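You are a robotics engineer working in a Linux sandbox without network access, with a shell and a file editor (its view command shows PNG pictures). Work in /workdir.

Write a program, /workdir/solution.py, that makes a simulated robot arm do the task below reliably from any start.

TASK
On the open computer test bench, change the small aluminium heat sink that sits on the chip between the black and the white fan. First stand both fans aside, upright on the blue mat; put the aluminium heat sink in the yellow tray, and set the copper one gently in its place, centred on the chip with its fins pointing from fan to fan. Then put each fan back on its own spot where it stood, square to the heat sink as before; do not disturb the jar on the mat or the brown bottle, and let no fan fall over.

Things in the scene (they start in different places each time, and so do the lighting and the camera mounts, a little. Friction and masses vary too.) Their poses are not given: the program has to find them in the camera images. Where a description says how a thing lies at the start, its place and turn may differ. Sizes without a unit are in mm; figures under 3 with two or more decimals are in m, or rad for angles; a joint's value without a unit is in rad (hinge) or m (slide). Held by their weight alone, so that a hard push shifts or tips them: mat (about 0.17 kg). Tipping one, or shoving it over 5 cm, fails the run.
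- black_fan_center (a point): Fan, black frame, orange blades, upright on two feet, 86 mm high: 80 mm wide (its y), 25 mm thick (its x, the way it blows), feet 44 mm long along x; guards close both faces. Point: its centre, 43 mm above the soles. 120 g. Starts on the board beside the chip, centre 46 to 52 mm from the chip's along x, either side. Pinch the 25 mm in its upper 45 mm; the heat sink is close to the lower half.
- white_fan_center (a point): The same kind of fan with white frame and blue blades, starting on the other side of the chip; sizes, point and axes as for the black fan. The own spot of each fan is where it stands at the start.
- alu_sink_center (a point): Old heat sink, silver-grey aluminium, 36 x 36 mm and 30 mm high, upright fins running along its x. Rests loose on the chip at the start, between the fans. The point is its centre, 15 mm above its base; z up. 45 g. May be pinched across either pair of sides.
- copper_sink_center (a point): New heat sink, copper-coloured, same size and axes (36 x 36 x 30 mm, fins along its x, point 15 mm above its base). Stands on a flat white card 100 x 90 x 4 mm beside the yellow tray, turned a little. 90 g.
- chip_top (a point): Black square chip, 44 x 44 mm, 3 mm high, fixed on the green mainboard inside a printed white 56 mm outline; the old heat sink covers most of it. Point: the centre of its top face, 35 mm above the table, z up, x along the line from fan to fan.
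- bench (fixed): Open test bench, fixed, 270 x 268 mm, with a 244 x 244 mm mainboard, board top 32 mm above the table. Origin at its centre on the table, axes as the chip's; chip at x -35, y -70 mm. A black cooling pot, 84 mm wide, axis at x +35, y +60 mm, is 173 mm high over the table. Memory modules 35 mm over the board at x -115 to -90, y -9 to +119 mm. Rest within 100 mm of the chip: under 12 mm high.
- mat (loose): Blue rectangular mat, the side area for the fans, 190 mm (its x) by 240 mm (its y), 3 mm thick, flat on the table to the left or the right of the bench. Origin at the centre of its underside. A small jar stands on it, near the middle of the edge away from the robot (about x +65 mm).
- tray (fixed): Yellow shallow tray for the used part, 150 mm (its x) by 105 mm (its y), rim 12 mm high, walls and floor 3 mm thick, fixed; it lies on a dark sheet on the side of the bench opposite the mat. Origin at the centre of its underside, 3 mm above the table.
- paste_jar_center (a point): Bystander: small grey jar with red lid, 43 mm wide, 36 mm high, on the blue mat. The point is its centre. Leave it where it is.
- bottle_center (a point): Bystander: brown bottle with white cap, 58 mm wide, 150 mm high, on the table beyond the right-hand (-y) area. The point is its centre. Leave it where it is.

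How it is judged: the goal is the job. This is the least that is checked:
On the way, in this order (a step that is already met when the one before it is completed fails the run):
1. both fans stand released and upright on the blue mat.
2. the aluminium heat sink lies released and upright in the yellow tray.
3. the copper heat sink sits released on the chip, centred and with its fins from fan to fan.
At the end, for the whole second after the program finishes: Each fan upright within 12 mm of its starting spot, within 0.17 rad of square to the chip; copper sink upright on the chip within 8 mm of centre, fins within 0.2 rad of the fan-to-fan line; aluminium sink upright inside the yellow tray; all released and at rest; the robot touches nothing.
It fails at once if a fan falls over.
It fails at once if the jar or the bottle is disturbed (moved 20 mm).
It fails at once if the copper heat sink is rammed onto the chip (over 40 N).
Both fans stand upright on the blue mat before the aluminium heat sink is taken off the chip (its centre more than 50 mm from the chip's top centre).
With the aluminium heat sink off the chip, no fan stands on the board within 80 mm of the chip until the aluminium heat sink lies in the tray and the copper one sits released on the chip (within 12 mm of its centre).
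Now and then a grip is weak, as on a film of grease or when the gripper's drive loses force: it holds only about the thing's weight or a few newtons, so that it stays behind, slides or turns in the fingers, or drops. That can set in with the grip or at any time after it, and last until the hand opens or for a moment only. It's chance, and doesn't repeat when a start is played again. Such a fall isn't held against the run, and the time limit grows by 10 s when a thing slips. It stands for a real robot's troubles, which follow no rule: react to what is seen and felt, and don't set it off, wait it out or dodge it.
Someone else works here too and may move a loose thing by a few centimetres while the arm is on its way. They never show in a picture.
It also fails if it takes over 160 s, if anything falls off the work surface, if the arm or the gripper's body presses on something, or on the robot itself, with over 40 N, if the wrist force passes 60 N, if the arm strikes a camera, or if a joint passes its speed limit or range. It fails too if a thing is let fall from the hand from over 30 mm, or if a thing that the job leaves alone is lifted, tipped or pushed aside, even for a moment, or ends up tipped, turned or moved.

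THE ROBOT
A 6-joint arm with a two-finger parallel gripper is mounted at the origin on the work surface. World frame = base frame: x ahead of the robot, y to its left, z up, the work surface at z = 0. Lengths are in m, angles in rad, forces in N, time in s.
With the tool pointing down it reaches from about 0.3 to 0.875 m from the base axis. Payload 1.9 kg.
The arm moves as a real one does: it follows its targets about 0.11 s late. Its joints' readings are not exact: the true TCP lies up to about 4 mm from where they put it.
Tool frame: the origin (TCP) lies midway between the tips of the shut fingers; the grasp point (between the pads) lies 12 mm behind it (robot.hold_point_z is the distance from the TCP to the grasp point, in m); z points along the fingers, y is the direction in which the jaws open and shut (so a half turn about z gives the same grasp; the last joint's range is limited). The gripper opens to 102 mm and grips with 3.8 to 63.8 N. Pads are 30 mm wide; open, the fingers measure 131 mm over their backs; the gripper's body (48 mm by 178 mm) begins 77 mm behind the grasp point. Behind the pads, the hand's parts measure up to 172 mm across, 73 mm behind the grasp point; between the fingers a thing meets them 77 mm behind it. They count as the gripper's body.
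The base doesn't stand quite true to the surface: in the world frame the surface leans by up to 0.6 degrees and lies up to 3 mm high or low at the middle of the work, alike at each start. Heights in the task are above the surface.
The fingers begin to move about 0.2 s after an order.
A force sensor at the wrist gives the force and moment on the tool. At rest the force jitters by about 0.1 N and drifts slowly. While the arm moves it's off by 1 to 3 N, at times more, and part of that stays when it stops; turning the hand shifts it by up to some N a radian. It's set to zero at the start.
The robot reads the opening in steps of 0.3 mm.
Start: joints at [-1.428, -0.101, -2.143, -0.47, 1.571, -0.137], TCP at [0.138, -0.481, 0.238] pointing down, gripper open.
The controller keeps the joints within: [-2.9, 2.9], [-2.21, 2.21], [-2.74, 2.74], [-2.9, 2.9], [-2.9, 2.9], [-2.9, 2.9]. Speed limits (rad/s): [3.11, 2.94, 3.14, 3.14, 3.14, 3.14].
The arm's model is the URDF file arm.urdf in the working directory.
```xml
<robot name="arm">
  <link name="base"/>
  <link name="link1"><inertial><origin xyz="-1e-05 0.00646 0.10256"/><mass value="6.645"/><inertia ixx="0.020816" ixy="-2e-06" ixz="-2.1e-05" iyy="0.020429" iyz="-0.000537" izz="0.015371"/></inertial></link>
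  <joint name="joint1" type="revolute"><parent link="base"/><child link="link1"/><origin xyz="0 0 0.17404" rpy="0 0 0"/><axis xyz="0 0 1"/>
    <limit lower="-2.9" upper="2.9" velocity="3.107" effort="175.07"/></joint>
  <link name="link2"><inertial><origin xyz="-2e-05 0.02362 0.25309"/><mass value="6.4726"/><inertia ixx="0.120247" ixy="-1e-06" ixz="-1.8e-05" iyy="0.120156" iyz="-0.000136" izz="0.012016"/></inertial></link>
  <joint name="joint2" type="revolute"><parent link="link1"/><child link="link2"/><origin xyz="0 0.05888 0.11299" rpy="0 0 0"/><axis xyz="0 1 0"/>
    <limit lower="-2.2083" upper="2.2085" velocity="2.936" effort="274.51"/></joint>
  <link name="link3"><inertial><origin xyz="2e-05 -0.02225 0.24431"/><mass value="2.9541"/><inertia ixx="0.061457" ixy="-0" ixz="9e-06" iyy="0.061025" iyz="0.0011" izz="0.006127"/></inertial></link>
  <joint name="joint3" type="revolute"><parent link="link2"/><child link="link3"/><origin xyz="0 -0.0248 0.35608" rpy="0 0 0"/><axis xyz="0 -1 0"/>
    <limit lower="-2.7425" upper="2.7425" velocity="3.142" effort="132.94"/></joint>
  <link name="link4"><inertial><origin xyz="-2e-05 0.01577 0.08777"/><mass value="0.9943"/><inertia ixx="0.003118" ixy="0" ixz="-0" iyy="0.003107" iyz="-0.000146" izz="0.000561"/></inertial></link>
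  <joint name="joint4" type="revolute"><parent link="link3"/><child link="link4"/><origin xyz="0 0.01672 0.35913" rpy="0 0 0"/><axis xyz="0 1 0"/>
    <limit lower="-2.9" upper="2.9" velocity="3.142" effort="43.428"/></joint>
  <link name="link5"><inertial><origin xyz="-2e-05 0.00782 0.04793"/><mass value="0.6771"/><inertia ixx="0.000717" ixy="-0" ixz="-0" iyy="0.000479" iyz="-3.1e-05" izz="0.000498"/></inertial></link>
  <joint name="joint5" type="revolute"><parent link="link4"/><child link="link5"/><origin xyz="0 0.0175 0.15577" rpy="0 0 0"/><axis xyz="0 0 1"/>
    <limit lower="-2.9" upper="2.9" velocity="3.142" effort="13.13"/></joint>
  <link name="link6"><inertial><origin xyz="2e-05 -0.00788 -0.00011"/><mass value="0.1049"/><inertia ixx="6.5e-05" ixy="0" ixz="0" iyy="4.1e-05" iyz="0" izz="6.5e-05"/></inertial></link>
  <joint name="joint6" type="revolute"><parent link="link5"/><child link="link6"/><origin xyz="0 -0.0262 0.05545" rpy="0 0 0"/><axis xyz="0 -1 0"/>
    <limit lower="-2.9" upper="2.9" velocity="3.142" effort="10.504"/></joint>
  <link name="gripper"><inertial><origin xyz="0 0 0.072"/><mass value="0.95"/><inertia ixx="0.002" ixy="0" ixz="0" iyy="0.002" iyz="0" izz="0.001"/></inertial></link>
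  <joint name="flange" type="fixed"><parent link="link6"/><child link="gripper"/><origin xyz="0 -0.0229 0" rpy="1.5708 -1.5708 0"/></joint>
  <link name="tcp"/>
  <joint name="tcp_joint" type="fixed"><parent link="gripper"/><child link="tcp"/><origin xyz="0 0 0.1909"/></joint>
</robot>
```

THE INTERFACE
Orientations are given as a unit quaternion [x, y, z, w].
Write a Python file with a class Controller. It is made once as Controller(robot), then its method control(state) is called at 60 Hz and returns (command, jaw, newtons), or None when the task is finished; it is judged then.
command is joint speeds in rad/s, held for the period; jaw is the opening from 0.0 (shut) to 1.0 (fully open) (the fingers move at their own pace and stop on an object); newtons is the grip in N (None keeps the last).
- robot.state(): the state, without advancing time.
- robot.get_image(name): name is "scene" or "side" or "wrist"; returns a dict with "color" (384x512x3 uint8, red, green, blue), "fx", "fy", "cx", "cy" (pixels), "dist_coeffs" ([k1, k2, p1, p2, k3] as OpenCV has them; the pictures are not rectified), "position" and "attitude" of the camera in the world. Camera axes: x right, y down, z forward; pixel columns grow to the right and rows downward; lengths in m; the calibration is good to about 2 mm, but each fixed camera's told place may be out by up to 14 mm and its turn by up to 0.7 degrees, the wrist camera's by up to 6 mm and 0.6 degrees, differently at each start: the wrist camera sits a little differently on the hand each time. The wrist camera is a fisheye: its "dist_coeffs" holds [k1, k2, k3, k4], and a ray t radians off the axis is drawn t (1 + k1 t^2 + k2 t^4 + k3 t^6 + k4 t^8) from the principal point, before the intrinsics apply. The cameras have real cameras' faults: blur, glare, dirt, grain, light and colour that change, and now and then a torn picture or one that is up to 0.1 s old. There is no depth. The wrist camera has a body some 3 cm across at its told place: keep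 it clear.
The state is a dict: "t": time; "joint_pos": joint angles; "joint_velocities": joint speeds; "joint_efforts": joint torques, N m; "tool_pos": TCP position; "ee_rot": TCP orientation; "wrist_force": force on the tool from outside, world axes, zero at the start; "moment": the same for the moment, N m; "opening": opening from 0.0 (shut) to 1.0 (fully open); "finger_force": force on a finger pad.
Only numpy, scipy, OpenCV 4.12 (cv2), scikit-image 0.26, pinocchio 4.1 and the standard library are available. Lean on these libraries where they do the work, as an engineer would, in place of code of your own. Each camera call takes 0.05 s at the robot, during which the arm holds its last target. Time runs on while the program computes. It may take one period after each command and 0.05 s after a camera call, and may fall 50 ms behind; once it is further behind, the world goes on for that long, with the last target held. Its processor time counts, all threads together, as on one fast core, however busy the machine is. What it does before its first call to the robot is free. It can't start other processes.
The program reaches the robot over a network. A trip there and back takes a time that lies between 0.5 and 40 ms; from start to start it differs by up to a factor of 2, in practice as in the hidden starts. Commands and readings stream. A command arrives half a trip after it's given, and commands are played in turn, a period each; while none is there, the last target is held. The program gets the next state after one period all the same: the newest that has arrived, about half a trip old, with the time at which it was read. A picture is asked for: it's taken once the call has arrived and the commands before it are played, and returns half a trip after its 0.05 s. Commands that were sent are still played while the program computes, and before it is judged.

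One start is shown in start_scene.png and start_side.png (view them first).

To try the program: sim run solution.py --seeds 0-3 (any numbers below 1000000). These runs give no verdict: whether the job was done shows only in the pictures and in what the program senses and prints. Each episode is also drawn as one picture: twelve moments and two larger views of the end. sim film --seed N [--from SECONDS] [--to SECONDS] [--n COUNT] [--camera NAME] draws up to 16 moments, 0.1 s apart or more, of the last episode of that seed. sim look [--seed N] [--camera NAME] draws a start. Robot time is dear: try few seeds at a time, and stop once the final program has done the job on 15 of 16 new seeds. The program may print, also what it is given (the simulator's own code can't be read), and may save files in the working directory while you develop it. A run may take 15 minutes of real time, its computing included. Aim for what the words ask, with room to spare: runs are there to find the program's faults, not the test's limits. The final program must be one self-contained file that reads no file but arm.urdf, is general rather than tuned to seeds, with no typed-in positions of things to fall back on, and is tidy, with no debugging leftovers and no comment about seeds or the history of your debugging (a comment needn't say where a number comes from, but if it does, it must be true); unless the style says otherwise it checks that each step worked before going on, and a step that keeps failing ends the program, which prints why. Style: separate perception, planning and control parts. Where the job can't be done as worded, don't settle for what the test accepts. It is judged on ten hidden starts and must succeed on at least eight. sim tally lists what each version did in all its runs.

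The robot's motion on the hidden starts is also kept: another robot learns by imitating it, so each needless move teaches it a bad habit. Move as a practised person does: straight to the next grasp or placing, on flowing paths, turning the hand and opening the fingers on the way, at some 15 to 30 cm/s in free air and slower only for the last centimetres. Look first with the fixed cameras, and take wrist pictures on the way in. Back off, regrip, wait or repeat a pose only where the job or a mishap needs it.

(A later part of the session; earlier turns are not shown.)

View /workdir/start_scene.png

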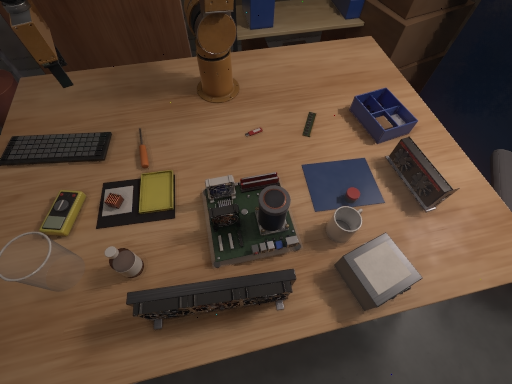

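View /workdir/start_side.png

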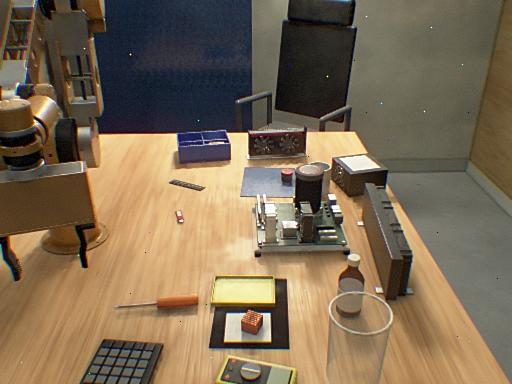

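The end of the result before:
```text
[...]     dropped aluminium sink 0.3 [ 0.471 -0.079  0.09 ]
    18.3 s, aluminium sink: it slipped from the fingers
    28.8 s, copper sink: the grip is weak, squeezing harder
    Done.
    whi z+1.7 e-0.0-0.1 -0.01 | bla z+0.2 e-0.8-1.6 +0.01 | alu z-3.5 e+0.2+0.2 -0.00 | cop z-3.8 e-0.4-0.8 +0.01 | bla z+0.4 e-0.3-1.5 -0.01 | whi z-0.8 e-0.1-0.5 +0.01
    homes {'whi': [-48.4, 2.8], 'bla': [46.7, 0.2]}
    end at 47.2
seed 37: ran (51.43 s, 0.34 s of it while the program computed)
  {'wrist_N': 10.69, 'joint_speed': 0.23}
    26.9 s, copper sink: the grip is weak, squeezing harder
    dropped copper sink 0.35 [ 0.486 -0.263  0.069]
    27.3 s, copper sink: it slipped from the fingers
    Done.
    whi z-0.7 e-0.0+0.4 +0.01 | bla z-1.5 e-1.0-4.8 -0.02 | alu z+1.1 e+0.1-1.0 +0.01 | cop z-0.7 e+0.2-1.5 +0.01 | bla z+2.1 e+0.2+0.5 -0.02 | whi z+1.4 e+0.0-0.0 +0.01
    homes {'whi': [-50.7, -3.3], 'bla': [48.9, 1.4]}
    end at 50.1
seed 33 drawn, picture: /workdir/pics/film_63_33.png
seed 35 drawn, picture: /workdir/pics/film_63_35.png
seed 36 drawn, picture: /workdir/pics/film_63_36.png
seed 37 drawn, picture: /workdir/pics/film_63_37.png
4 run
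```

```bash
cd /workdir; cat solution.py | sed -n '1,330p'; awk 'length>120' solution.py
```

```bash
cd /workdir; cat solution.py | sed -n '330,$p' | head -c 29000
```

```text
"""Swap the heat sink on the test bench: fans to the mat, old sink to the tray, new sink on, fans back.

Perception fits edge models of the things to the pictures, planning picks grasps and routes, control
moves the arm, and the job at the end strings them together. A pose is (x, y, z, yaw): for a thing
that of the middle of its base, for the hand that of the TCP with the fingers pointing down.
"""
from collections import deque
from dataclasses import dataclass, field

import cv2
import numpy as np
import pinocchio as pin
from numpy.lib.stride_tricks import sliding_window_view
from scipy.ndimage import gaussian_filter1d
from scipy.spatial.transform import Rotation

cv2.setNumThreads(1)

MM = 1e-3
DT = 1 / 60
JAW_SPAN = 102 * MM
ARM_REACH = (0.3, 0.875)

# Sizes of the things, and places in their own frames.
FAN_SIZE = np.array([25, 80, 86]) * MM
FAN_FEET = 44 * MM
SINK_SIZE = np.array([36, 36, 30]) * MM
BOARD_TOP = 32 * MM
MAT_TOP = 3 * MM
CARD_TOP = 7 * MM
TRAY_FLOOR = 6 * MM
CHIP_HEIGHT = 3 * MM
CHIP_ON_BENCH = np.array([-35, -70, 35]) * MM
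POT_ON_BENCH = np.array([35, 60, 0]) * MM
FAN_FROM_CHIP = np.array([46, 52]) * MM

FANS = ("white fan", "black fan")
SINKS = ("aluminium sink", "copper sink")


class Failure(Exception):
    """The job cannot go on."""


class Mishap(Exception):
    """A step went wrong and can be tried again."""


def turn(yaw):
    """Rotation matrix about z."""
    c, s = np.cos(yaw), np.sin(yaw)
    return np.array([[c, -s, 0], [s, c, 0], [0, 0, 1]])


def wrap(angle, period=2 * np.pi):
    return (angle + period / 2) % period - period / 2


def compose(pose, local):
    """World pose of a point or pose given in the frame of `pose`."""
    yaw = local[3] if len(local) > 3 else 0.0
    return np.r_[pose[:3] + turn(pose[3]) @ np.asarray(local[:3]), pose[3] + yaw]


def relative(pose, other):
    """`other` in the frame of `pose`."""
    return np.r_[(other[:3] - pose[:3]) @ turn(pose[3]), wrap(other[3] - pose[3])]


def raised(pose, height):
    return pose + np.array([0, 0, height, 0])


def apart(a, b):
    """Horizontal distance."""
    return float(np.hypot(a[0] - b[0], a[1] - b[1]))


def corners(low, high):
    return np.array([[x, y, z] for x in (low[0], high[0]) for y in (low[1], high[1]) for z in (low[2], high[2])])


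# ======================================================================================== perception

class View:
    """One picture with its camera model."""

    def __init__(self, shot):
        self.image = shot["color"].astype(np.float32)
        self.position = np.array(shot["position"], float)
        self.rotation = Rotation.from_quat(shot["attitude"]).as_matrix()
        self.focal = np.array([shot["fx"], shot["fy"]])
        self.centre = np.array([shot["cx"], shot["cy"]])
        self.distortion = shot["dist_coeffs"]
        self.clear = np.ones(self.image.shape[:2], np.uint8)

    def project(self, points):
        p = (points - self.position) @ self.rotation
        k = self.distortion
        radius = np.hypot(p[..., 0], p[..., 1]) + 1e-12
        if len(k) == 4:
            t = np.arctan2(radius, p[..., 2])
            t2 = t * t
            scale = t * (1 + t2 * (k[0] + t2 * (k[1] + t2 * (k[2] + t2 * k[3])))) / radius
        else:
            r2 = (radius / p[..., 2]) ** 2
            scale = (1 + r2 * (k[0] + r2 * (k[1] + r2 * k[4]))) / p[..., 2]
        return p[..., :2] * scale[..., None] * self.focal + self.centre

    def sample(self, pixels):
        """Colours at a 2-D array of pixel places, and whether the view is clear there."""
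        pixels = pixels.astype(np.float32)
        return (cv2.remap(self.image, pixels, None, cv2.INTER_LINEAR, borderMode=cv2.BORDER_REPLICATE),
                cv2.remap(self.clear, pixels, None, cv2.INTER_NEAREST))

    def cover(self, points):
        """Mark the outline of a convex body as hiding what lies behind it."""
        hull = cv2.convexHull(np.round(self.project(points)).astype(np.int32))
        cv2.fillConvexPoly(self.clear, hull, 0)


@dataclass
class Model:
    """Edges of a thing in its own frame.

    Each row of `edges` holds a point, the edge's tangent, its outward normal, a polarity and a band.
    The polarity is +1 where the inside has more of the colour `tint` than the outside, -1 where it has
    less, 0 if unknown; the band is how far to either side that difference lasts, if it is broad.
    `plain` are points on faces without pattern. A thing with a `box` size hides those of its lower
    edges that face away from the camera, but shows the edges in `through` to one that looks along its x.
    """
    edges: np.ndarray
    tint: tuple = (1 / 3, 1 / 3, 1 / 3)
    plain: np.ndarray = field(default_factory=lambda: np.empty((0, 3)))
    box: np.ndarray = None
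    through: np.ndarray = field(default_factory=lambda: np.empty((0, 11)))

    def visible_edges(self, eye):
        """The edges seen from `eye`, a point in the thing's frame. A crease has no band."""
        if self.box is None or np.ptp(self.edges[:, 2]) == 0:
            return self.edges
        edges = self.edges.copy()
        top = edges[:, 2] > self.box[2] / 2
        facing = ((eye - edges[:, :3]) * edges[:, 6:9]).sum(1) > 8 * MM
        edges[top & facing, 10] = 0
        rays = eye - self.through[:, :3]
        open_view = (abs(rays[:, 1]) < 0.11 * rays[:, 2]) & ((rays * self.through[:, 6:9]).sum(1) < -0.02)
        return np.vstack([edges[top | facing], self.through[open_view]])


def polyline(points, z, polarity, step, band=0):
    """Edge rows along a level line given in mm, whose inside lies to its left."""
    rows = []
    for a, b in zip(np.array(points[:-1], float), np.array(points[1:], float)):
        length = np.linalg.norm(b - a)
        tx, ty = (b - a) / length
        count = max(1, round(length / step))
        for u in (np.arange(count) + 0.5) / count:
            rows.append([*(a + u * (b - a)) * MM, z * MM, tx, ty, 0, ty, -tx, 0, polarity, band * MM])
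    return np.array(rows)


def rectangle(x, y, length, width, z, polarity, step, band=0):
    signs = np.array([[-1, -1], [1, -1], [1, 1], [-1, 1], [-1, -1]])
    return polyline([x, y] + signs * [length / 2, width / 2], z, polarity, step, band)


def circle(x, y, radius, z, polarity, count, band=0):
    angles = np.linspace(0, 2 * np.pi, count + 1)
    ring = radius / np.cos(np.pi / count) * np.c_[np.cos(angles), np.sin(angles)]
    return polyline([x, y] + ring, z, polarity, np.inf, band)


def patch(xs, ys, z):
    return np.array([[x, y, z] for x in xs for y in ys]) * MM


def fan_model(tint):
    feet = [polyline([(-18 * s, -40 * s), (18 * s, -40 * s)], 2, 1, 4) for s in (-1, 1)]
    grooves = [polyline([(-10, y), (10, y)], 86, 0, 7) for y in (-30.2, -27.6, 27.6, 30.2)]
    return Model(np.vstack([rectangle(0, 0, 25, 80, 86, 1, 4), *feet, *grooves]), tint,
                 patch((-6, 0, 6), range(-21, 22, 7), 86), FAN_SIZE)


def copper_model():
    outline = [rectangle(0, 0, 36, 36, 30, 1, 3, band=4), rectangle(0, 0, 36, 36, 0, 1, 5, band=4)]
    slot_ends = [polyline([(18 * s, -16 * s), (18 * s, 16 * s)], 5, 1, 2.5, band=4) for s in (-1, 1)]
    return Model(np.vstack(outline), (1.2, -0.6, -0.6), box=SINK_SIZE, through=np.vstack(slot_ends))


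MODELS = {
    "bench": Model(np.vstack([
        rectangle(0, 0, 244, 244, 32, -1, 10, band=6),                                          # board
        rectangle(75, -102, 50, 9, 40, 1, 6, band=5), rectangle(75, -72, 50, 9, 40, 1, 6, band=5),  # white slots
        rectangle(-35, -70, 57, 57, 32, 1, 7), rectangle(-35, -70, 53, 53, 32, -1, 7),          # printed outline
        circle(-11, -12, 10, 35, 1, 12, band=5),                                                # coin cell
        circle(35, 60, 41, 173, 0, 24), circle(35, 60, 25, 173, -1, 16)]),                      # top of the pot
        (1.3, -1.0, 0.4)),
    "mat": Model(rectangle(0, 0, 190, 240, 3, 1, 10), (-0.7, 0, 0.7),
                 patch(range(-75, 16, 30), range(-90, 91, 36), 3)),
    "tray": Model(rectangle(0, 0, 150, 105, 15, 1, 8), (0.4, 0.6, -0.5),
                  patch(range(-50, 51, 20), range(-30, 31, 15), 15)),
    "card": Model(rectangle(0, 0, 100, 90, 7, 1, 8)),
    "bottle": Model(np.vstack([circle(0, 0, 15, 150, 1, 16), circle(0, 0, 29, 77, 0, 16),
                               circle(0, 0, 29, 22, 0, 16)]), (-0.3, 0, 1)),
    "mug": Model(np.vstack([circle(0, 0, 40, 92, 0, 24), circle(0, 0, 35, 92, -1, 24)])),
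    "white fan": fan_model((0.6, 0.2, 0.2)),
    "black fan": fan_model((2.0, -1.2, -0.8)),
    # The sides of the aluminium sink mirror what is round it, so only its top is looked for.
    "aluminium sink": Model(rectangle(0, 0, 36, 36, 30, 1, 3, band=4), (0.3, -0.4, 0.9), box=SINK_SIZE),
    "copper sink": copper_model(),
    # The tips of the open fingers as the wrist camera sees them, drawn onto a level 5 mm above the TCP.
    "fingers": Model(np.vstack([
        polyline([(-27.0, 59.9), (-13.4, 50.2), (11.5, 50.1), (13.9, 50.9), (16.0, 55.0), (15.4, 59.5),
                  (4.7, 73.5), (-7.6, 95.0)], 5, -1, 3),
        polyline([(-6.9, -87.4), (5.0, -68.7), (15.4, -60.2), (16.3, -57.5), (15.9, -54.0), (11.6, -51.3),
                  (-11.6, -51.2), (-26.7, -57.5)], 5, -1, 3)])),
}


def edge_maps(view, centre, z, half, cell, tint):
    """Edge features of the picture drawn onto the level z, on a square grid about `centre`.

    The maps are: edge direction as cosine and sine of twice its angle, edge strength, the signed slope
    of the tint along x and y, and the tint against its surroundings. All saturate, so that they
    depend little on the light.
    """
    axis = np.arange(-half, half + 1) * cell
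    x, y = np.meshgrid(centre[0] + axis, centre[1] + axis, indexing="ij")
    colour, clear = view.sample(view.project(np.stack([x, y, np.full_like(x, z)], -1)))
    level = cv2.GaussianBlur(np.log(colour + 25), (3, 3), 0.7)
    gx = cv2.Sobel(level, cv2.CV_32F, 0, 1, scale=1 / 8)
    gy = cv2.Sobel(level, cv2.CV_32F, 1, 0, scale=1 / 8)
    mean, tint = np.full(3, 1 / 3, np.float32), np.array(tint, np.float32)
    xx, yy, xy = (gx * gx) @ mean, (gy * gy) @ mean, (gx * gy) @ mean
    tx, ty = gx @ tint, gy @ tint

    def floored(square):
        return square + np.clip(5 * np.percentile(square[::3, ::3], 35), 0.012 ** 2, 0.05 ** 2)

    energy, slope = floored(xx + yy), np.sqrt(floored(tx * tx + ty * ty))
    shade = cv2.blur(level @ tint, (3, 3))
    shade = np.tanh((shade - cv2.blur(shade, (45, 45))) / (shade.std() + 0.02))
    maps = np.stack([(xx - yy) / energy, 2 * xy / energy, (xx + yy) / energy, tx / slope, ty / slope, shade])
    return maps * cv2.erode(clear, np.ones((3, 3), np.uint8))


def unblocked(view, points, blocks):
    """Which points the camera sees past the upright boxes `blocks`, each a (pose, size)."""
    seen = np.ones(len(points), bool)
    for pose, size in blocks:
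        eye = (view.position - pose[:3]) @ turn(pose[3])
        rays = (points - view.position) @ turn(pose[3]) + 1e-9
        near = (size * [-0.5, -0.5, 0] - 2 * MM - eye) / rays
        far = (size * [0.5, 0.5, 1] + [2 * MM, 2 * MM, -2 * MM] - eye) / rays
        enter, leave = np.minimum(near, far).max(1), np.maximum(near, far).min(1)
        seen &= ~((enter < leave) & (enter < 0.995))
    return seen


def edges_in_view(view, model, pose, blocks):
    edges = model.visible_edges((view.position - pose[:3]) @ turn(pose[3]))
    return edges[unblocked(view, edges[:, :3] @ turn(pose[3]).T + pose[:3], blocks)]


def template(edges, plain, yaw):
    """What to look for in the edge maps at this yaw, as arrays of points, map numbers and weights."""
    points, normal, polarity = edges[:, :3], yaw + np.arctan2(edges[:, 7], edges[:, 6]), edges[:, 9]
    unsigned, signed = (1 - 0.5 * abs(polarity)) / len(edges), -0.5 * polarity / len(edges)
    banded = edges[:, 10] > 0
    band, contrast = (edges[:, 6:9] * edges[:, 10:])[banded], 0.35 * polarity[banded] / max(banded.sum(), 1)
    terms = [(points, 0, unsigned * np.cos(2 * normal)), (points, 1, unsigned * np.sin(2 * normal)),
             (plain, 2, np.full(len(plain), -0.5 / max(len(plain), 1))),
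             (points, 3, signed * np.cos(normal)), (points, 4, signed * np.sin(normal)),
             (points[banded] - band, 5, contrast), (points[banded] + band, 5, -contrast)]
    return (np.vstack([p for p, _, _ in terms]) @ turn(yaw).T,
            np.concatenate([np.full(len(p), number) for p, number, _ in terms]),
            np.concatenate([weight for _, _, weight in terms]).astype(np.float32))


def search(view, model, guess, reach, yaws, cell, toll=None, blocks=()):
    """Best (pose, score) within `reach` of the guess, less toll(x, y). A clear match scores about 1."""
    steps = int(np.ceil(reach / cell))
    margin = int((np.hypot(model.edges[:, 0], model.edges[:, 1]) + model.edges[:, 10]).max() / cell) + 2
    levels = np.union1d(model.edges[:, 2], model.through[:, 2])
    maps = np.stack([edge_maps(view, guess, guess[2] + z, steps + margin, cell, model.tint) for z in levels])
    windows = sliding_window_view(maps, (2 * steps + 1, 2 * steps + 1), axis=(2, 3))
    offsets = np.arange(-steps, steps + 1) * cell
    x, y = np.meshgrid(guess[0] + offsets, guess[1] + offsets, indexing="ij")
    penalty = 0.0 if toll is None else toll(x, y)
    best = (guess, -np.inf)
    for yaw in yaws:
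        edges = edges_in_view(view, model, np.r_[guess[:3], yaw], blocks)
        points, numbers, weights = template(edges, model.plain, yaw)
        level = np.searchsorted(levels, points[:, 2] - 1e-6)
        cells = np.round(points[:, :2] / cell).astype(int) + margin
        score = np.tensordot(weights, windows[level, numbers, cells[:, 0], cells[:, 1]], 1) - penalty
        peak = np.unravel_index(np.argmax(score), score.shape)
        if score[peak] > best[1]:
            best = (np.array([x[peak], y[peak], guess[2], yaw]), float(score[peak]))
    return best


def refine(view, model, pose, slack, blocks=()):
    """Fit a pose to the picture's edges to a fraction of a pixel.

    `slack` is the expected error of each part of the pose. Returns the pose and the share of the
    visible edge points that lie on an edge of the picture.
    """
    start, pose = pose, pose.copy()
    edges = edges_in_view(view, model, pose, blocks)
    fewest = 0.4 * len(edges_in_view(view, model, pose, ()))
    if len(edges) < 8:
        return pose, 0.0
    across = np.arange(-4, 4.01, 0.5)
    rows, polarity, support = np.arange(len(edges)), edges[:, 9:10], 0.0
    for window in (2.0, 1.5, 1.2, 1.2):
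        arm, tangent, outward = (edges[:, i:i + 3] @ turn(pose[3]).T for i in (0, 3, 6))
        nudges = [0 * arm, tangent, outward, *(np.broadcast_to(e, arm.shape) for e in np.eye(3)),
                  np.cross([0, 0, 1], arm)]
        pixels = view.project(pose[:3] + arm + 1e-4 * np.stack(nudges))
        pixel, rates = pixels[0], (pixels[1:] - pixels[0]) / 1e-4
        along = rates[0] / np.linalg.norm(rates[0], axis=1, keepdims=True)
        normal = along[:, ::-1] * [1, -1]
        normal *= np.sign((normal * rates[1]).sum(1, keepdims=True))
        line = pixel[:, None] + across[:, None] * normal[:, None]
        colour, clear = zip(*(view.sample(line + side * along[:, None]) for side in (-1, 0, 1)))
        clear = clear[1][:, 4:-4].all(1)
        slope = gaussian_filter1d(np.mean(colour, 0), 1.0, axis=1, order=1, mode="nearest") * 2
        strength = np.sqrt((slope ** 2).mean(2)) * (polarity * (slope @ model.tint) < 1)
```

```text
        strength = np.sqrt((slope ** 2).mean(2)) * (polarity * (slope @ model.tint) < 1)
        peaks = (strength[:, 1:-1] >= strength[:, :-2]) & (strength[:, 1:-1] >= strength[:, 2:])
        k = 1 + np.argmax(peaks * np.sqrt(strength[:, 1:-1]) * np.exp(-0.5 * (across[1:-1] / window) ** 2), 1)
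        before, peak, after = strength[rows, k - 1], strength[rows, k], strength[rows, k + 1]
        miss = across[k] + 0.25 * np.clip((before - after) / (before - 2 * peak + after - 1e-6), -1, 1)
        weight = clear * peak ** 2 / (peak ** 2 + 5 ** 2)
        jacobian = (rates[2:] * normal).sum(2).T * slack
        drift, step = (pose - start) / slack, np.zeros(4)
        for _ in range(3):
            w = weight / (1 + ((miss - jacobian @ step) / (0.4 * window)) ** 2) / 0.8 ** 2
            step = np.linalg.solve(jacobian.T * w @ jacobian + np.eye(4), jacobian.T * w @ miss - drift)
        pose += step * slack
        on_edge = clear & (peak > 2) & (abs(miss - jacobian @ step) < 0.8)
        support = on_edge.sum() / max(clear.sum(), fewest)
    return pose, support


def fin_evidence(view, pose):
    """How clearly a heat sink's top shows fins along the pose's x (positive) or along its y (negative)."""
    axis = np.arange(-13, 14) * MM
    x, y = np.meshgrid(axis, axis, indexing="ij")
    top = np.stack([x, y, np.full_like(x, SINK_SIZE[2])], -1) @ turn(pose[3]).T + pose[:3]
    colour, clear = view.sample(view.project(top))
    level = np.log(colour.mean(2) + 25)
    stripes = [np.diff(level.mean(along)).std() for along in (0, 1)]
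    return (stripes[0] - stripes[1]) * bool(clear.all())


class Perception:
    """Keeps the poses of the things up to date from the cameras."""

    def __init__(self, robot):
        self.robot = robot
        self.poses = {}
        self.sighted = set()         # things whose pose comes from the wrist camera
        self.bench_fits = []
        self.from_chip = {}          # where a thing stood from the chip in the last picture showing both
        self.fins = dict.fromkeys(SINKS, 0.02)   # belief that a sink's fins run along its pose's x
        self.mount = None            # place and turn of the wrist camera from the hand, as told
        self.mount_error = np.zeros(3)

    def chip(self):
        return compose(self.poses["bench"], CHIP_ON_BENCH)

    def survey(self):
        """Find everything in one picture of the scene camera. Returns what is missing, or None."""
        view = View(self.robot.get_image("scene"))
        yaws = np.arange(-4, 5) * 0.07

        def find(name, guess, reach, yaws, cell=4 * MM, toll=None):
            pose, score = search(view, MODELS[name], np.array(guess, float), reach, yaws, cell, toll)
            return refine(view, MODELS[name], pose, np.array([0.01, 0.01, 1e-4, 0.1]))[0], score

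        bench, score = find("bench", [np.mean(ARM_REACH), 0, 0, 0], 0.24, yaws)
        if score < 0.4:
            return "bench"
        sides = {side: [bench[0] - 0.07, bench[1] + 0.32 * side, 0, 0] for side in (-1, 1)}
        mats = {side: find("mat", guess, 0.22, yaws) for side, guess in sides.items()}
        side = max(mats, key=lambda s: mats[s][1])
        tray = find("tray", sides[-side], 0.24, yaws)
        card = find("card", tray[0], 0.16, [tray[0][3]], toll=lambda x, y: abs(y - tray[0][1]) < 0.09)
        copper = find("copper sink", raised(card[0], CARD_TOP), 0.06, np.arange(-4, 4) * 0.2, 2 * MM)
        bottle = find("bottle", [bench[0] + 0.1, bench[1] - 0.35, 0, 0], 0.22, [0], 3 * MM)
        found = {"mat": mats[side], "tray": tray, "copper sink": copper, "bottle": bottle}
        for name, (pose, score) in found.items():
            if score < 0.3:
                return name
            self.poses[name] = pose
        mug, score = find("mug", [bench[0] + 0.1, bench[1] + 0.3, 0, 0], 0.2, [0], 3 * MM)
        if score > 0.5:
            self.poses["mug"] = mug

        self.poses["bench"] = bench
        self.poses["aluminium sink"] = self.chip()
        spots = [compose(self.chip(), [s * FAN_FROM_CHIP.mean(), 0, -CHIP_HEIGHT]) for s in (-1, 1)]
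        top = MODELS["white fan"].plain
        spots.sort(key=lambda s: -np.median(view.sample(view.project(top @ turn(s[3]).T + s[:3])[None])[0]))
        self.poses.update(zip(FANS, spots))
        return None

    def calibrate(self, hand):
        """Correct the wrist camera's told place by where it sees the open fingers. True on success."""
        view = View(self.robot.get_image("wrist"))
        tool = turn(hand[3])
        self.mount = ((view.position - hand[:3]) @ tool, tool.T @ view.rotation)
        pose, score = search(view, MODELS["fingers"], hand, 10 * MM, [hand[3]], MM)
        pose, support = refine(view, MODELS["fingers"], pose, np.array([3 * MM, 3 * MM, 3 * MM, 0.005]))
        self.mount_error = relative(hand, pose)[:3]
        return score > 0.5 and support > 0.6

    def wrist_view(self, opening):
        """A wrist picture with the hand masked out."""
        view = View(self.robot.get_image("wrist"))
        tool = view.rotation @ self.mount[1].T
        tcp = view.position - tool @ self.mount[0]
        view.position -= tool @ self.mount_error
        for side in (-1, 1):
            finger = np.vstack([corners((-17, -1, -2), (17, 11, 0)), corners((-17, -1, 30), (17, 22, 40)),
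                                corners((-10, 8, 70), (17, 30, 80))]) * MM
            view.cover(((finger + [0, opening / 2, 0]) * [1, side, 1]) @ tool.T + tcp)
        rim = np.array([[21, y, 88] for y in range(-90, 91, 15)]) * MM
        rim = view.project(rim @ tool.T + tcp)
        rim = rim[np.argsort(rim[:, 0])]
        rows, columns = view.clear.shape
        body = np.vstack([[0, rows], rim, [columns, rows]])
        cv2.fillPoly(view.clear, [np.round(body).astype(np.int32)], 0)
        return view

    def blocks(self, *without):
        """Boxes that can hide edges from the camera."""
        boxes = [(self.poses[n], MODELS[n].box) for n in FANS + SINKS if n not in without]
        return boxes + [(compose(self.poses["bench"], POT_ON_BENCH), np.array([76, 76, 173]) * MM)]

    def floor(self, place):
        """Height of whatever a thing would stand on at this place."""
        for area, (x, y), half_size, top in (("bench", CHIP_ON_BENCH[:2], (0.022, 0.022), CHIP_ON_BENCH[2]),
                                             ("bench", (0, 0), (0.13, 0.13), BOARD_TOP),
                                             ("mat", (0, 0), (0.095, 0.12), MAT_TOP),
                                             ("tray", (0, 0), (0.09, 0.19), TRAY_FLOOR)):
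            if (abs(relative(self.poses[area], place)[:2] - [x, y]) < half_size).all():
                return self.poses[area][2] + top
        return self.poses["bench"][2]

    def update_bench(self, view):
        """Refit the bench; returns its pose in this picture, or None.

        The fit also shows how far the scene camera is out, which corrects what only that camera has seen.
        """
        old, model = self.poses["bench"], MODELS["bench"]
        pose, score = search(view, model, old, 0.04, [old[3]], 3 * MM, blocks=self.blocks())
        blocks = [(p + pose - old, size) for p, size in self.blocks()]
        pose, support = refine(view, model, pose, np.array([5 * MM, 5 * MM, 4 * MM, 0.03]), blocks)
        if score < 0.45 or support < 0.6:
            return None
        self.bench_fits.append(pose)
        new = np.median(self.bench_fits, axis=0)
        for name, thing in self.poses.items():
            if name in self.sighted:
                self.poses[name] = raised(thing, new[2] - old[2])
            elif apart(thing, old) < 0.15:
                self.poses[name] = compose(new, relative(old, thing))
            else:
                self.poses[name] = thing + (new - old) * [1, 1, 1, 0]
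        return pose

    def sight_area(self, name, opening):
        """Take a wrist picture and refit the mat or the tray. True if it was found."""
        view = self.wrist_view(opening)
        old, model = self.poses[name], MODELS[name]
        pose, score = search(view, model, old, 0.06, old[3] + np.arange(-3, 4) * 0.07, 4 * MM, blocks=self.blocks())
        pose, support = refine(view, model, pose, np.array([5 * MM, 5 * MM, 0.1 * MM, 0.05]), self.blocks())
        if score < 0.25 or support < 0.55:
            return False
        self.poses[name] = pose
        self.sighted.add(name)
        return True

    def fit_thing(self, view, name, guess, reach, yaws=None):
        """(pose, quality) of an upright fan or heat sink near the guess; the quality is 0 if none is there."""
        model = MODELS[name]
        if yaws is None:
            yaws = guess[3] + np.arange(-6, 7) * (np.pi / 24 if name in SINKS else 0.1)
        others = [self.poses[other] for other in FANS + SINKS if other != name]

        def toll(x, y):
            taken = sum(np.hypot(x - other[0], y - other[1]) < 0.028 for other in others)
            return taken + 0.1 * np.minimum(1, np.hypot(x - guess[0], y - guess[1]) / 0.015)

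        pose, score = search(view, model, guess, reach, yaws, 1.5 * MM, toll)
        step = self.floor(pose) - guess[2]
        if abs(step) > 6 * MM:
            pose, score = search(view, model, raised(pose, step), 0.025, yaws, 1.5 * MM, toll)
        pose, support = refine(view, model, pose, np.array([3 * MM, 3 * MM, 0.1 * MM, 0.1]), self.blocks(name))
        found = score > (0.6 if name in SINKS else 0.2) and score + support > 0.75
        return pose, found * (score + support)

    def accept(self, view, name, pose):
        """Take a fit as the thing's pose, turned a quarter if a heat sink's fins say so."""
        if name in SINKS:
            self.fins[name] = 0.5 * self.fins[name] + fin_evidence(view, pose)
            if self.fins[name] < 0:
                self.fins[name] *= -1
                pose = pose + [0, 0, 0, np.pi / 2]
                pose, _ = self.fit_thing(view, name, pose, 9 * MM, [pose[3]])
        self.poses[name] = np.r_[pose[:3], wrap(pose[3], np.pi)]
        self.sighted.add(name)

    def sight(self, name, opening, reach=0.06):
        """Take a wrist picture and update the pose of a standing thing. True if it was found."""
        view = self.wrist_view(opening)
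        bench = self.update_bench(view) if apart(self.poses[name], self.poses["bench"]) < 0.17 else None
        pose, quality = self.fit_thing(view, name, self.poses[name], reach)
        if quality:
            self.accept(view, name, pose)
            if bench is not None:
                self.from_chip[name] = relative(compose(bench, CHIP_ON_BENCH), self.poses[name])
        return quality > 0

    def find_again(self, name, opening):
        """Search widely, on the table and on the board, for a thing that may have fallen. True if it stands."""
        view = self.wrist_view(opening)
        old, table = self.poses[name], self.poses["bench"][2]
        fits = [self.fit_thing(view, name, np.r_[old[:2], z, old[3]], reach)
                for z, reach in ((old[2], 0.05), (table, 0.13), (table + BOARD_TOP, 0.13))]
        standing = [(pose, quality) for pose, quality in fits
                    if quality and (name in FANS or abs(fin_evidence(view, pose)) > 0.012)]
        if standing:
            self.accept(view, name, max(standing, key=lambda fit: fit[1])[0])
        return bool(standing)

    def fan_home(self, name):
        """The own spot, on the bench, of a fan that the robot has not moved yet."""
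        x, y, _, _ = self.from_chip.get(name, relative(self.chip(), self.poses[name]))
        home = np.array([np.sign(x) * np.clip(abs(x), *FAN_FROM_CHIP), np.clip(y, -5 * MM, 5 * MM)])
        if apart(home, (x, y)) > 5 * MM:     # someone has moved it from where fans start
            home = np.array([np.sign(x) * FAN_FROM_CHIP.mean(), 0])
        return CHIP_ON_BENCH + [*home, -CHIP_HEIGHT]


# ========================================================================================== planning

FREE_SPEED = 0.27
LIFT_SPEED = 0.17
APPROACH_SPEED = 0.13
CLOSE_SPEED = 0.07
TOUCH_SPEED = 0.013
TURN_SPEED = 1.3
WORK_YAW = -np.pi / 2        # jaws from fan to fan, wrist camera on the side away from the pot


@dataclass
class Move:
    """One thing to be moved to `spot` in the frame of `area`, where it may end up `tolerance` off."""
    name: str
    area: str
    spot: np.ndarray
    tolerance: float

    @property
    def symmetry(self):
        """Turns of the thing that are as good as each other."""
        return np.pi / 2 if self.area == "tray" else np.pi


def grasp_height(name):
    """Height of the fingertips over the base of the thing."""
    return 48 * MM if name in FANS else 9 * MM


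def grasp_depth(name):
    """How far the fingertips reach below the top of the thing."""
    return MODELS[name].box[2] - grasp_height(name)


def grasp_width(name):
    return MODELS[name].box[0]


def grasp_opening(name):
    return grasp_width(name) + 28 * MM


def grasp_force(name):
    return 20.0 if name in FANS else 15.0


class Planner:
    """Chooses the hand's turn for grasps and placings, and routes that clear the things on the table."""

    def __init__(self, poses):
        self.poses = poses

    def obstacles(self, name):
        """Everything but `name`, as (pose, half length, half width, corner radius, height of the top)."""
        poses, bench = self.poses, self.poses["bench"]
        found = [(compose(bench, POT_ON_BENCH), 0, 0, 0.043, 0.173),
                 (compose(bench, [-0.1025, 0.055, 0]), 0.013, 0.064, 0, 0.067),
                 (compose(bench, [0.115, 0.055, 0]), 0.015, 0.07, 0, 0.07),
                 (compose(poses["mat"], [0.065, 0, 0]), 0, 0.04, 0.023, 0.039),
                 (poses["bottle"], 0, 0, 0.03, 0.15)]
        if "mug" in poses:
            found.append((poses["mug"], 0, 0, 0.042, 0.095))
        for other in FANS + SINKS:
            if other != name:
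                size = MODELS[other].box
                found.append((poses[other], size[0] / 2, size[1] / 2, 0, poses[other][2] + size[2]))
        return found

    @staticmethod
    def hand_points(name, load=None):
        """Points on the underside of the hand, and of the thing it holds at pose `load`, from the TCP."""
        reach = grasp_opening(name) / 2 + 15 * MM
        points = [[x, y, 0] for x in (-0.015, 0.015) for y in (-reach, 0, reach)]
        points += [[x, y, 0.084] for x in (-0.024, 0.024) for y in np.linspace(-0.089, 0.089, 9)]
        points += [[x, y, 0.15] for x in (0.055, 0.095) for y in (-0.035, 0.005)]
        if load is not None:
            length, width = (FAN_FEET, FAN_SIZE[1]) if name in FANS else SINK_SIZE[:2]
            points += [compose(load, [x * length, y * width, 0])[:3] for x in (-0.5, 0.5) for y in (-0.5, 0, 0.5)]
        return np.array(points)

    def gaps(self, name, hands, points):
        """For each obstacle: sideways gap to each hand point at each pose, and its top over that point."""
        c, s = np.cos(hands[:, 3:]), np.sin(hands[:, 3:])
        x = hands[:, :1] + c * points[:, 0] - s * points[:, 1]
        y = hands[:, 1:2] + s * points[:, 0] + c * points[:, 1]
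        for pose, length, width, radius, top in self.obstacles(name):
            local = np.stack([x - pose[0], y - pose[1]], -1) @ turn(pose[3])[:2, :2]
            yield np.linalg.norm(np.maximum(abs(local) - [length, width], 0), axis=-1) - radius, top - points[:, 2]

    def cost(self, name, hand, yaw_before):
        """Turning to be done, plus a toll for coming near an obstacle or the last joint's limit."""
        gap = min(np.where(top + 0.012 > hand[2], side, 1.0).min()
                  for side, top in self.gaps(name, hand[None], self.hand_points(name)))
        last_joint = np.arctan2(hand[1], hand[0]) - np.arcsin(0.042 / np.hypot(hand[0], hand[1])) - hand[3]
        return abs(hand[3] - yaw_before) + 200 * max(0, 0.018 - gap) + 50 * max(0, abs(last_joint) - 2.72)

    def target(self, move):
        return compose(self.poses[move.area], move.spot)

    def grasp(self, name, yaw):
        """The hand's pose for the grasp whose yaw is nearest to `yaw`."""
        thing = self.poses[name]
        yaw += wrap(thing[3] + np.pi / 2 - yaw, np.pi / 2 if name in SINKS else np.pi)
        return np.r_[thing[:2], thing[2] + grasp_height(name), yaw]

    def placing(self, move, load, yaw):
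        """The hand's pose, with its yaw nearest to `yaw`, that puts the thing held at `load` on its spot."""
        target = self.target(move)
        yaw += wrap(target[3] - load[3] - yaw, move.symmetry)
        return np.r_[target[:3] - turn(yaw) @ load[:3], yaw]

    def best_grasp(self, move, yaw_before):
        """Yaw of the best grasp, counting the placing that follows."""
        def cost(hand):
            load = relative(hand, self.poses[move.name])
            return self.cost(move.name, hand, yaw_before) + self.best_placing(move, load, hand[3])[0]

        return min((self.grasp(move.name, yaw_before + k * np.pi / 2) for k in range(-2, 3)), key=cost)[3]

    def best_placing(self, move, load, yaw_before):
        """(cost, yaw) of the best placing, counting the turn back to the usual yaw."""
        hands = [self.placing(move, load, yaw_before + k * move.symmetry) for k in (-1, 0, 1)]
        return min((self.cost(move.name, hand, yaw_before) + abs(hand[3] - WORK_YAW), hand[3]) for hand in hands)

    def clear_heights(self, name, hands, load=None):
        """For each pose of the hand, the lowest height at which it passes safely over the obstacles."""
        return np.max([np.where(side < 0.022, top + 0.028, 0).max(1)
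                       for side, top in self.gaps(name, hands, self.hand_points(name, load))], axis=0)

    def route(self, name, start, end, rise, drop, load=None):
        """Waypoints (pose, speed): up by `rise` or more, over in an arch, and down by `drop` or more."""
        length = apart(start, end)
        if length < 0.012 and abs(end[3] - start[3]) < 0.3 and load is None:
            return [(end, APPROACH_SPEED)]
        u = (1 - np.cos(np.linspace(0, np.pi, 41))) / 2
        path = start + u[:, None] * (end - start)
        z = (start[2] + rise) * (1 - u) + (end[2] + drop) * u + min(0.035, 0.12 * length) * 2 * np.sqrt(u - u * u)
        z = np.maximum(z, self.clear_heights(name, path, load))
        hull = []
        for i in range(len(u)):
            while len(hull) > 1 and ((z[hull[-1]] - z[hull[-2]]) * (u[i] - u[hull[-2]])
                                     <= (z[i] - z[hull[-2]]) * (u[hull[-1]] - u[hull[-2]])):
                hull.pop()
            hull.append(i)
        path[:, 2] = np.interp(u, u[hull], z[hull])
        speeds = np.interp(path[:, 2] - end[2] + (1 - u) * length, [0.03, 0.10], [APPROACH_SPEED, FREE_SPEED])
        speeds[0] = LIFT_SPEED
        return list(zip(path, speeds)) + [(raised(end, min(0.03, path[-1, 2] - end[2])), 0.2), (end, APPROACH_SPEED)]


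# =========================================================================================== control

class Arm:
    """Runs a lead point along the waypoints and follows a moving average of it, which rounds corners."""

    SMOOTHING = np.hanning(30)[1:-1] / np.hanning(30).sum()
    SHIFT_RATE = np.array([0.12, 0.12, 0.08, 1.0])
    MAX_RATE = np.array([0.4, 0.4, 0.4, 2.5])

    def __init__(self):
        self.model = pin.buildModelFromUrdf("arm.urdf")
        self.data = self.model.createData()
        self.tcp = self.model.getFrameId("tcp")
        self.state = self.joints = self.pose = None
        self.jaw, self.grip = JAW_SPAN, 20.0
        self.forces = deque(maxlen=30)

    def sense(self, state):
        self.state = state
        self.forces.append(state["wrist_force"])
        if self.joints is None:
            self.joints = np.array(state["joint_pos"])
            tool = Rotation.from_quat(state["ee_rot"]).as_matrix()
            self.pose = np.r_[state["tool_pos"], np.arctan2(tool[1, 0], tool[0, 0])]
            self.hold(self.pose)

    @property
    def opening(self):
        return self.state["opening"] * JAW_SPAN

    def push(self):
        """Upward force on the hand, over what it read a moment ago."""
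        z = np.array(self.forces)[:, 2]
        return z[-2:].mean() - np.median(z[:20])

    def hold(self, pose):
        """Drop all motion at once and stay at `pose`."""
        self.waypoints = deque()
        self.lead = pose.copy()
        self.shift_due = np.zeros(4)
        self.trail = deque([pose.copy()] * len(self.SMOOTHING), maxlen=len(self.SMOOTHING))

    def stop_at_contact(self):
        """Hold the height that the hand has reached, so that it presses no further."""
        self.hold(np.r_[self.pose[:2], self.state["tool_pos"][2], self.pose[3]])

    def brake(self):
        """Give up the route and come to rest smoothly."""
        self.waypoints.clear()
        self.shift_due = np.zeros(4)

    def follow(self, waypoints):
        self.waypoints.extend((pose - self.shift_due, speed) for pose, speed in waypoints)

    @property
    def goal(self):
        return (self.waypoints[-1][0] if self.waypoints else self.lead) + self.shift_due

    def steer(self, goal):
        """Ease the rest of the route over so that it ends at `goal`."""
        self.shift_due = self.shift_due + goal - self.goal

    def way_left(self):
        points = np.array([self.lead] + [pose for pose, _ in self.waypoints])[:, :3]
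        return np.linalg.norm(np.diff(points, axis=0), axis=1).sum()

    def resting(self):
        return not self.waypoints and abs(self.pose - self.goal).max() < 0.2 * MM

    def advance(self):
        shift = np.clip(self.shift_due, -self.SHIFT_RATE * DT, self.SHIFT_RATE * DT)
        if shift.any():
            self.shift_due = self.shift_due - shift
            self.lead = self.lead + shift
            self.waypoints = deque((pose + shift, speed) for pose, speed in self.waypoints)
        time = DT
        while self.waypoints and time > 0:
            pose, speed = self.waypoints[0]
            step = pose - self.lead
            needed = max(np.linalg.norm(step[:3]) / speed, abs(step[3]) / TURN_SPEED)
            if needed <= time:
                self.lead = self.waypoints.popleft()[0]
            else:
                self.lead = self.lead + step * time / needed
            time -= needed
        self.trail.append(self.lead)
        wanted = self.SMOOTHING @ np.array(self.trail)
        self.pose = self.pose + np.clip(wanted - self.pose, -self.MAX_RATE * DT, self.MAX_RATE * DT)

    def command(self):
        """Joint speeds, jaw and grip for the next period."""
        self.advance()
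        rotation = turn(self.pose[3]) @ np.diag([1.0, -1.0, -1.0])
        joints = self.joints.copy()
        for _ in range(2):
            jacobian = pin.computeFrameJacobian(self.model, self.data, joints, self.tcp, pin.LOCAL_WORLD_ALIGNED)
            pin.framesForwardKinematics(self.model, self.data, joints)
            tool = self.data.oMf[self.tcp]
            error = np.r_[self.pose[:3] - tool.translation, pin.log3(rotation @ tool.rotation.T)]
            joints += np.linalg.solve(jacobian.T @ jacobian + 1e-6 * np.eye(6), jacobian.T @ error)
        joints = np.clip(joints, self.model.lowerPositionLimit + 0.03, self.model.upperPositionLimit - 0.03)
        speeds = (joints - self.joints) / DT
        speeds /= max(1.0, (abs(speeds) / (0.7 * self.model.velocityLimit)).max())
        self.joints = self.joints + speeds * DT
        return speeds, self.jaw / JAW_SPAN, self.grip


# =============================================================================================== job

class Controller:
    """The job. Its steps are generators that yield once per control period."""

    def __init__(self, robot):
        self.arm = Arm()
        self.eyes = Perception(robot)
        self.poses = self.eyes.poses
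        self.planner = Planner(self.poses)
        self.homes = {}              # each fan's own spot on the bench
        self.held = None             # name of the thing in the hand
        self.load = None             # its pose from the hand
        self.slid = False            # whether the grip on it has been weak
        self.steps = self.job()

    def control(self, state):
        self.arm.sense(state)
        try:
            next(self.steps)
        except StopIteration:
            return None
        except Failure as failure:
            print(f"Stopping: {failure}")
            return None
        return self.arm.command()

    def report(self, name, event):
        print(f"{self.arm.state['t']:.1f} s, {name}: {event}")

    def job(self):
        yield from self.look_round()
        fans = sorted(FANS, key=lambda name: self.poses[name][0])
        far_side = np.sign(self.poses["mat"][1] - self.poses["bench"][1])
        for name, side in zip(fans, (far_side, -far_side)):
            yield from self.transfer(Move(name, "mat", np.array([-0.03, side * 0.055, MAT_TOP]), 0.022))
        yield from self.transfer(Move("aluminium sink", "tray", np.array([-0.01, 0, TRAY_FLOOR]), 0.022))
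        yield from self.transfer(Move("copper sink", "bench", CHIP_ON_BENCH, 0.005))
        for name in reversed(fans):
            yield from self.transfer(Move(name, "bench", self.homes[name], 0.007))
        yield from self.until(self.arm.resting)
        print("Done.")

    def look_round(self):
        for _ in range(6):
            missing = self.eyes.survey()
            if missing is None:
                break
            yield from self.wait(0.3)
        else:
            raise Failure(f"the scene camera does not show the {missing}")
        if not any(self.eyes.calibrate(self.arm.pose) for _ in range(4)):
            raise Failure("the wrist camera does not show the fingers")

    def until(self, condition, guard=None):
        """Let the arm move until the condition holds, minding the grip and, with `guard`, the force."""
        while not condition():
            if self.held:
                self.mind_grip()
            if guard and self.arm.push() > guard:
                self.arm.stop_at_contact()
                raise Mishap("the hand bumped into something")
            yield

    def wait(self, seconds):
        end = self.arm.state["t"] + seconds
        yield from self.until(lambda: self.arm.state["t"] >= end)

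    def mind_grip(self):
        """Squeeze harder when the grip goes weak, and notice when the thing is gone."""
        arm, name = self.arm, self.held
        if arm.opening < grasp_width(name) - 6 * MM:
            self.poses[name][2] = self.eyes.floor(self.poses[name])
            raise Mishap("it slipped from the fingers")
        if arm.state["finger_force"] > 0.5:
            self.poses[name] = compose(np.r_[arm.state["tool_pos"], arm.pose[3]], self.load)
        if not self.slid and arm.state["finger_force"] < 0.8 * grasp_force(name):
            self.report(name, "the grip is weak, squeezing harder")
            self.slid, arm.grip = True, 45.0

    def transfer(self, move):
        """Carry out one move, trying again after a mishap."""
        for tries_left in reversed(range(5)):
            try:
                yield from self.pick(move)
                yield from self.place(move)
                yield from self.check_placed(move)
                return
            except Mishap as mishap:
                self.report(move.name, mishap)
                if not tries_left:
                    raise Failure(f"the {move.name} could not be moved to the {move.area}: {mishap}") from None
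                yield from self.recover(move.name)

    def pick(self, move):
        """Come down over the thing, correcting by wrist pictures on the way, and grip it."""
        arm, planner, name = self.arm, self.planner, move.name
        yaw = planner.best_grasp(move, arm.goal[3])

        def gate():
            return raised(planner.grasp(name, yaw), grasp_depth(name) + 0.015)

        arm.follow(planner.route(name, arm.goal, gate(), 0.0, 0.05))
        yield from self.until(lambda: arm.way_left() < 0.2)
        arm.jaw, arm.grip = grasp_opening(name), grasp_force(name)
        if name not in self.eyes.sighted:
            yield from self.until(lambda: apart(arm.pose, arm.goal) < 0.03)
            self.eyes.sight(name, arm.opening)
            arm.steer(gate())
        yield from self.until(lambda: not arm.waypoints)
        for _ in range(4):
            if self.eyes.sight(name, arm.opening):
                change = gate() - arm.goal
                arm.steer(gate())
                if np.hypot(*change[:2]) < 0.007 and abs(change[3]) < 0.15:
                    break
            yield from self.until(arm.resting, guard=12)
        else:
            raise Mishap("the wrist camera does not show it clearly")
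        if name in FANS and name not in self.homes:
            self.homes[name] = self.eyes.fan_home(name)
        arm.follow([(planner.grasp(name, yaw), CLOSE_SPEED)])
        yield from self.until(lambda: arm.pose[2] < arm.goal[2] + 4 * MM, guard=1
```

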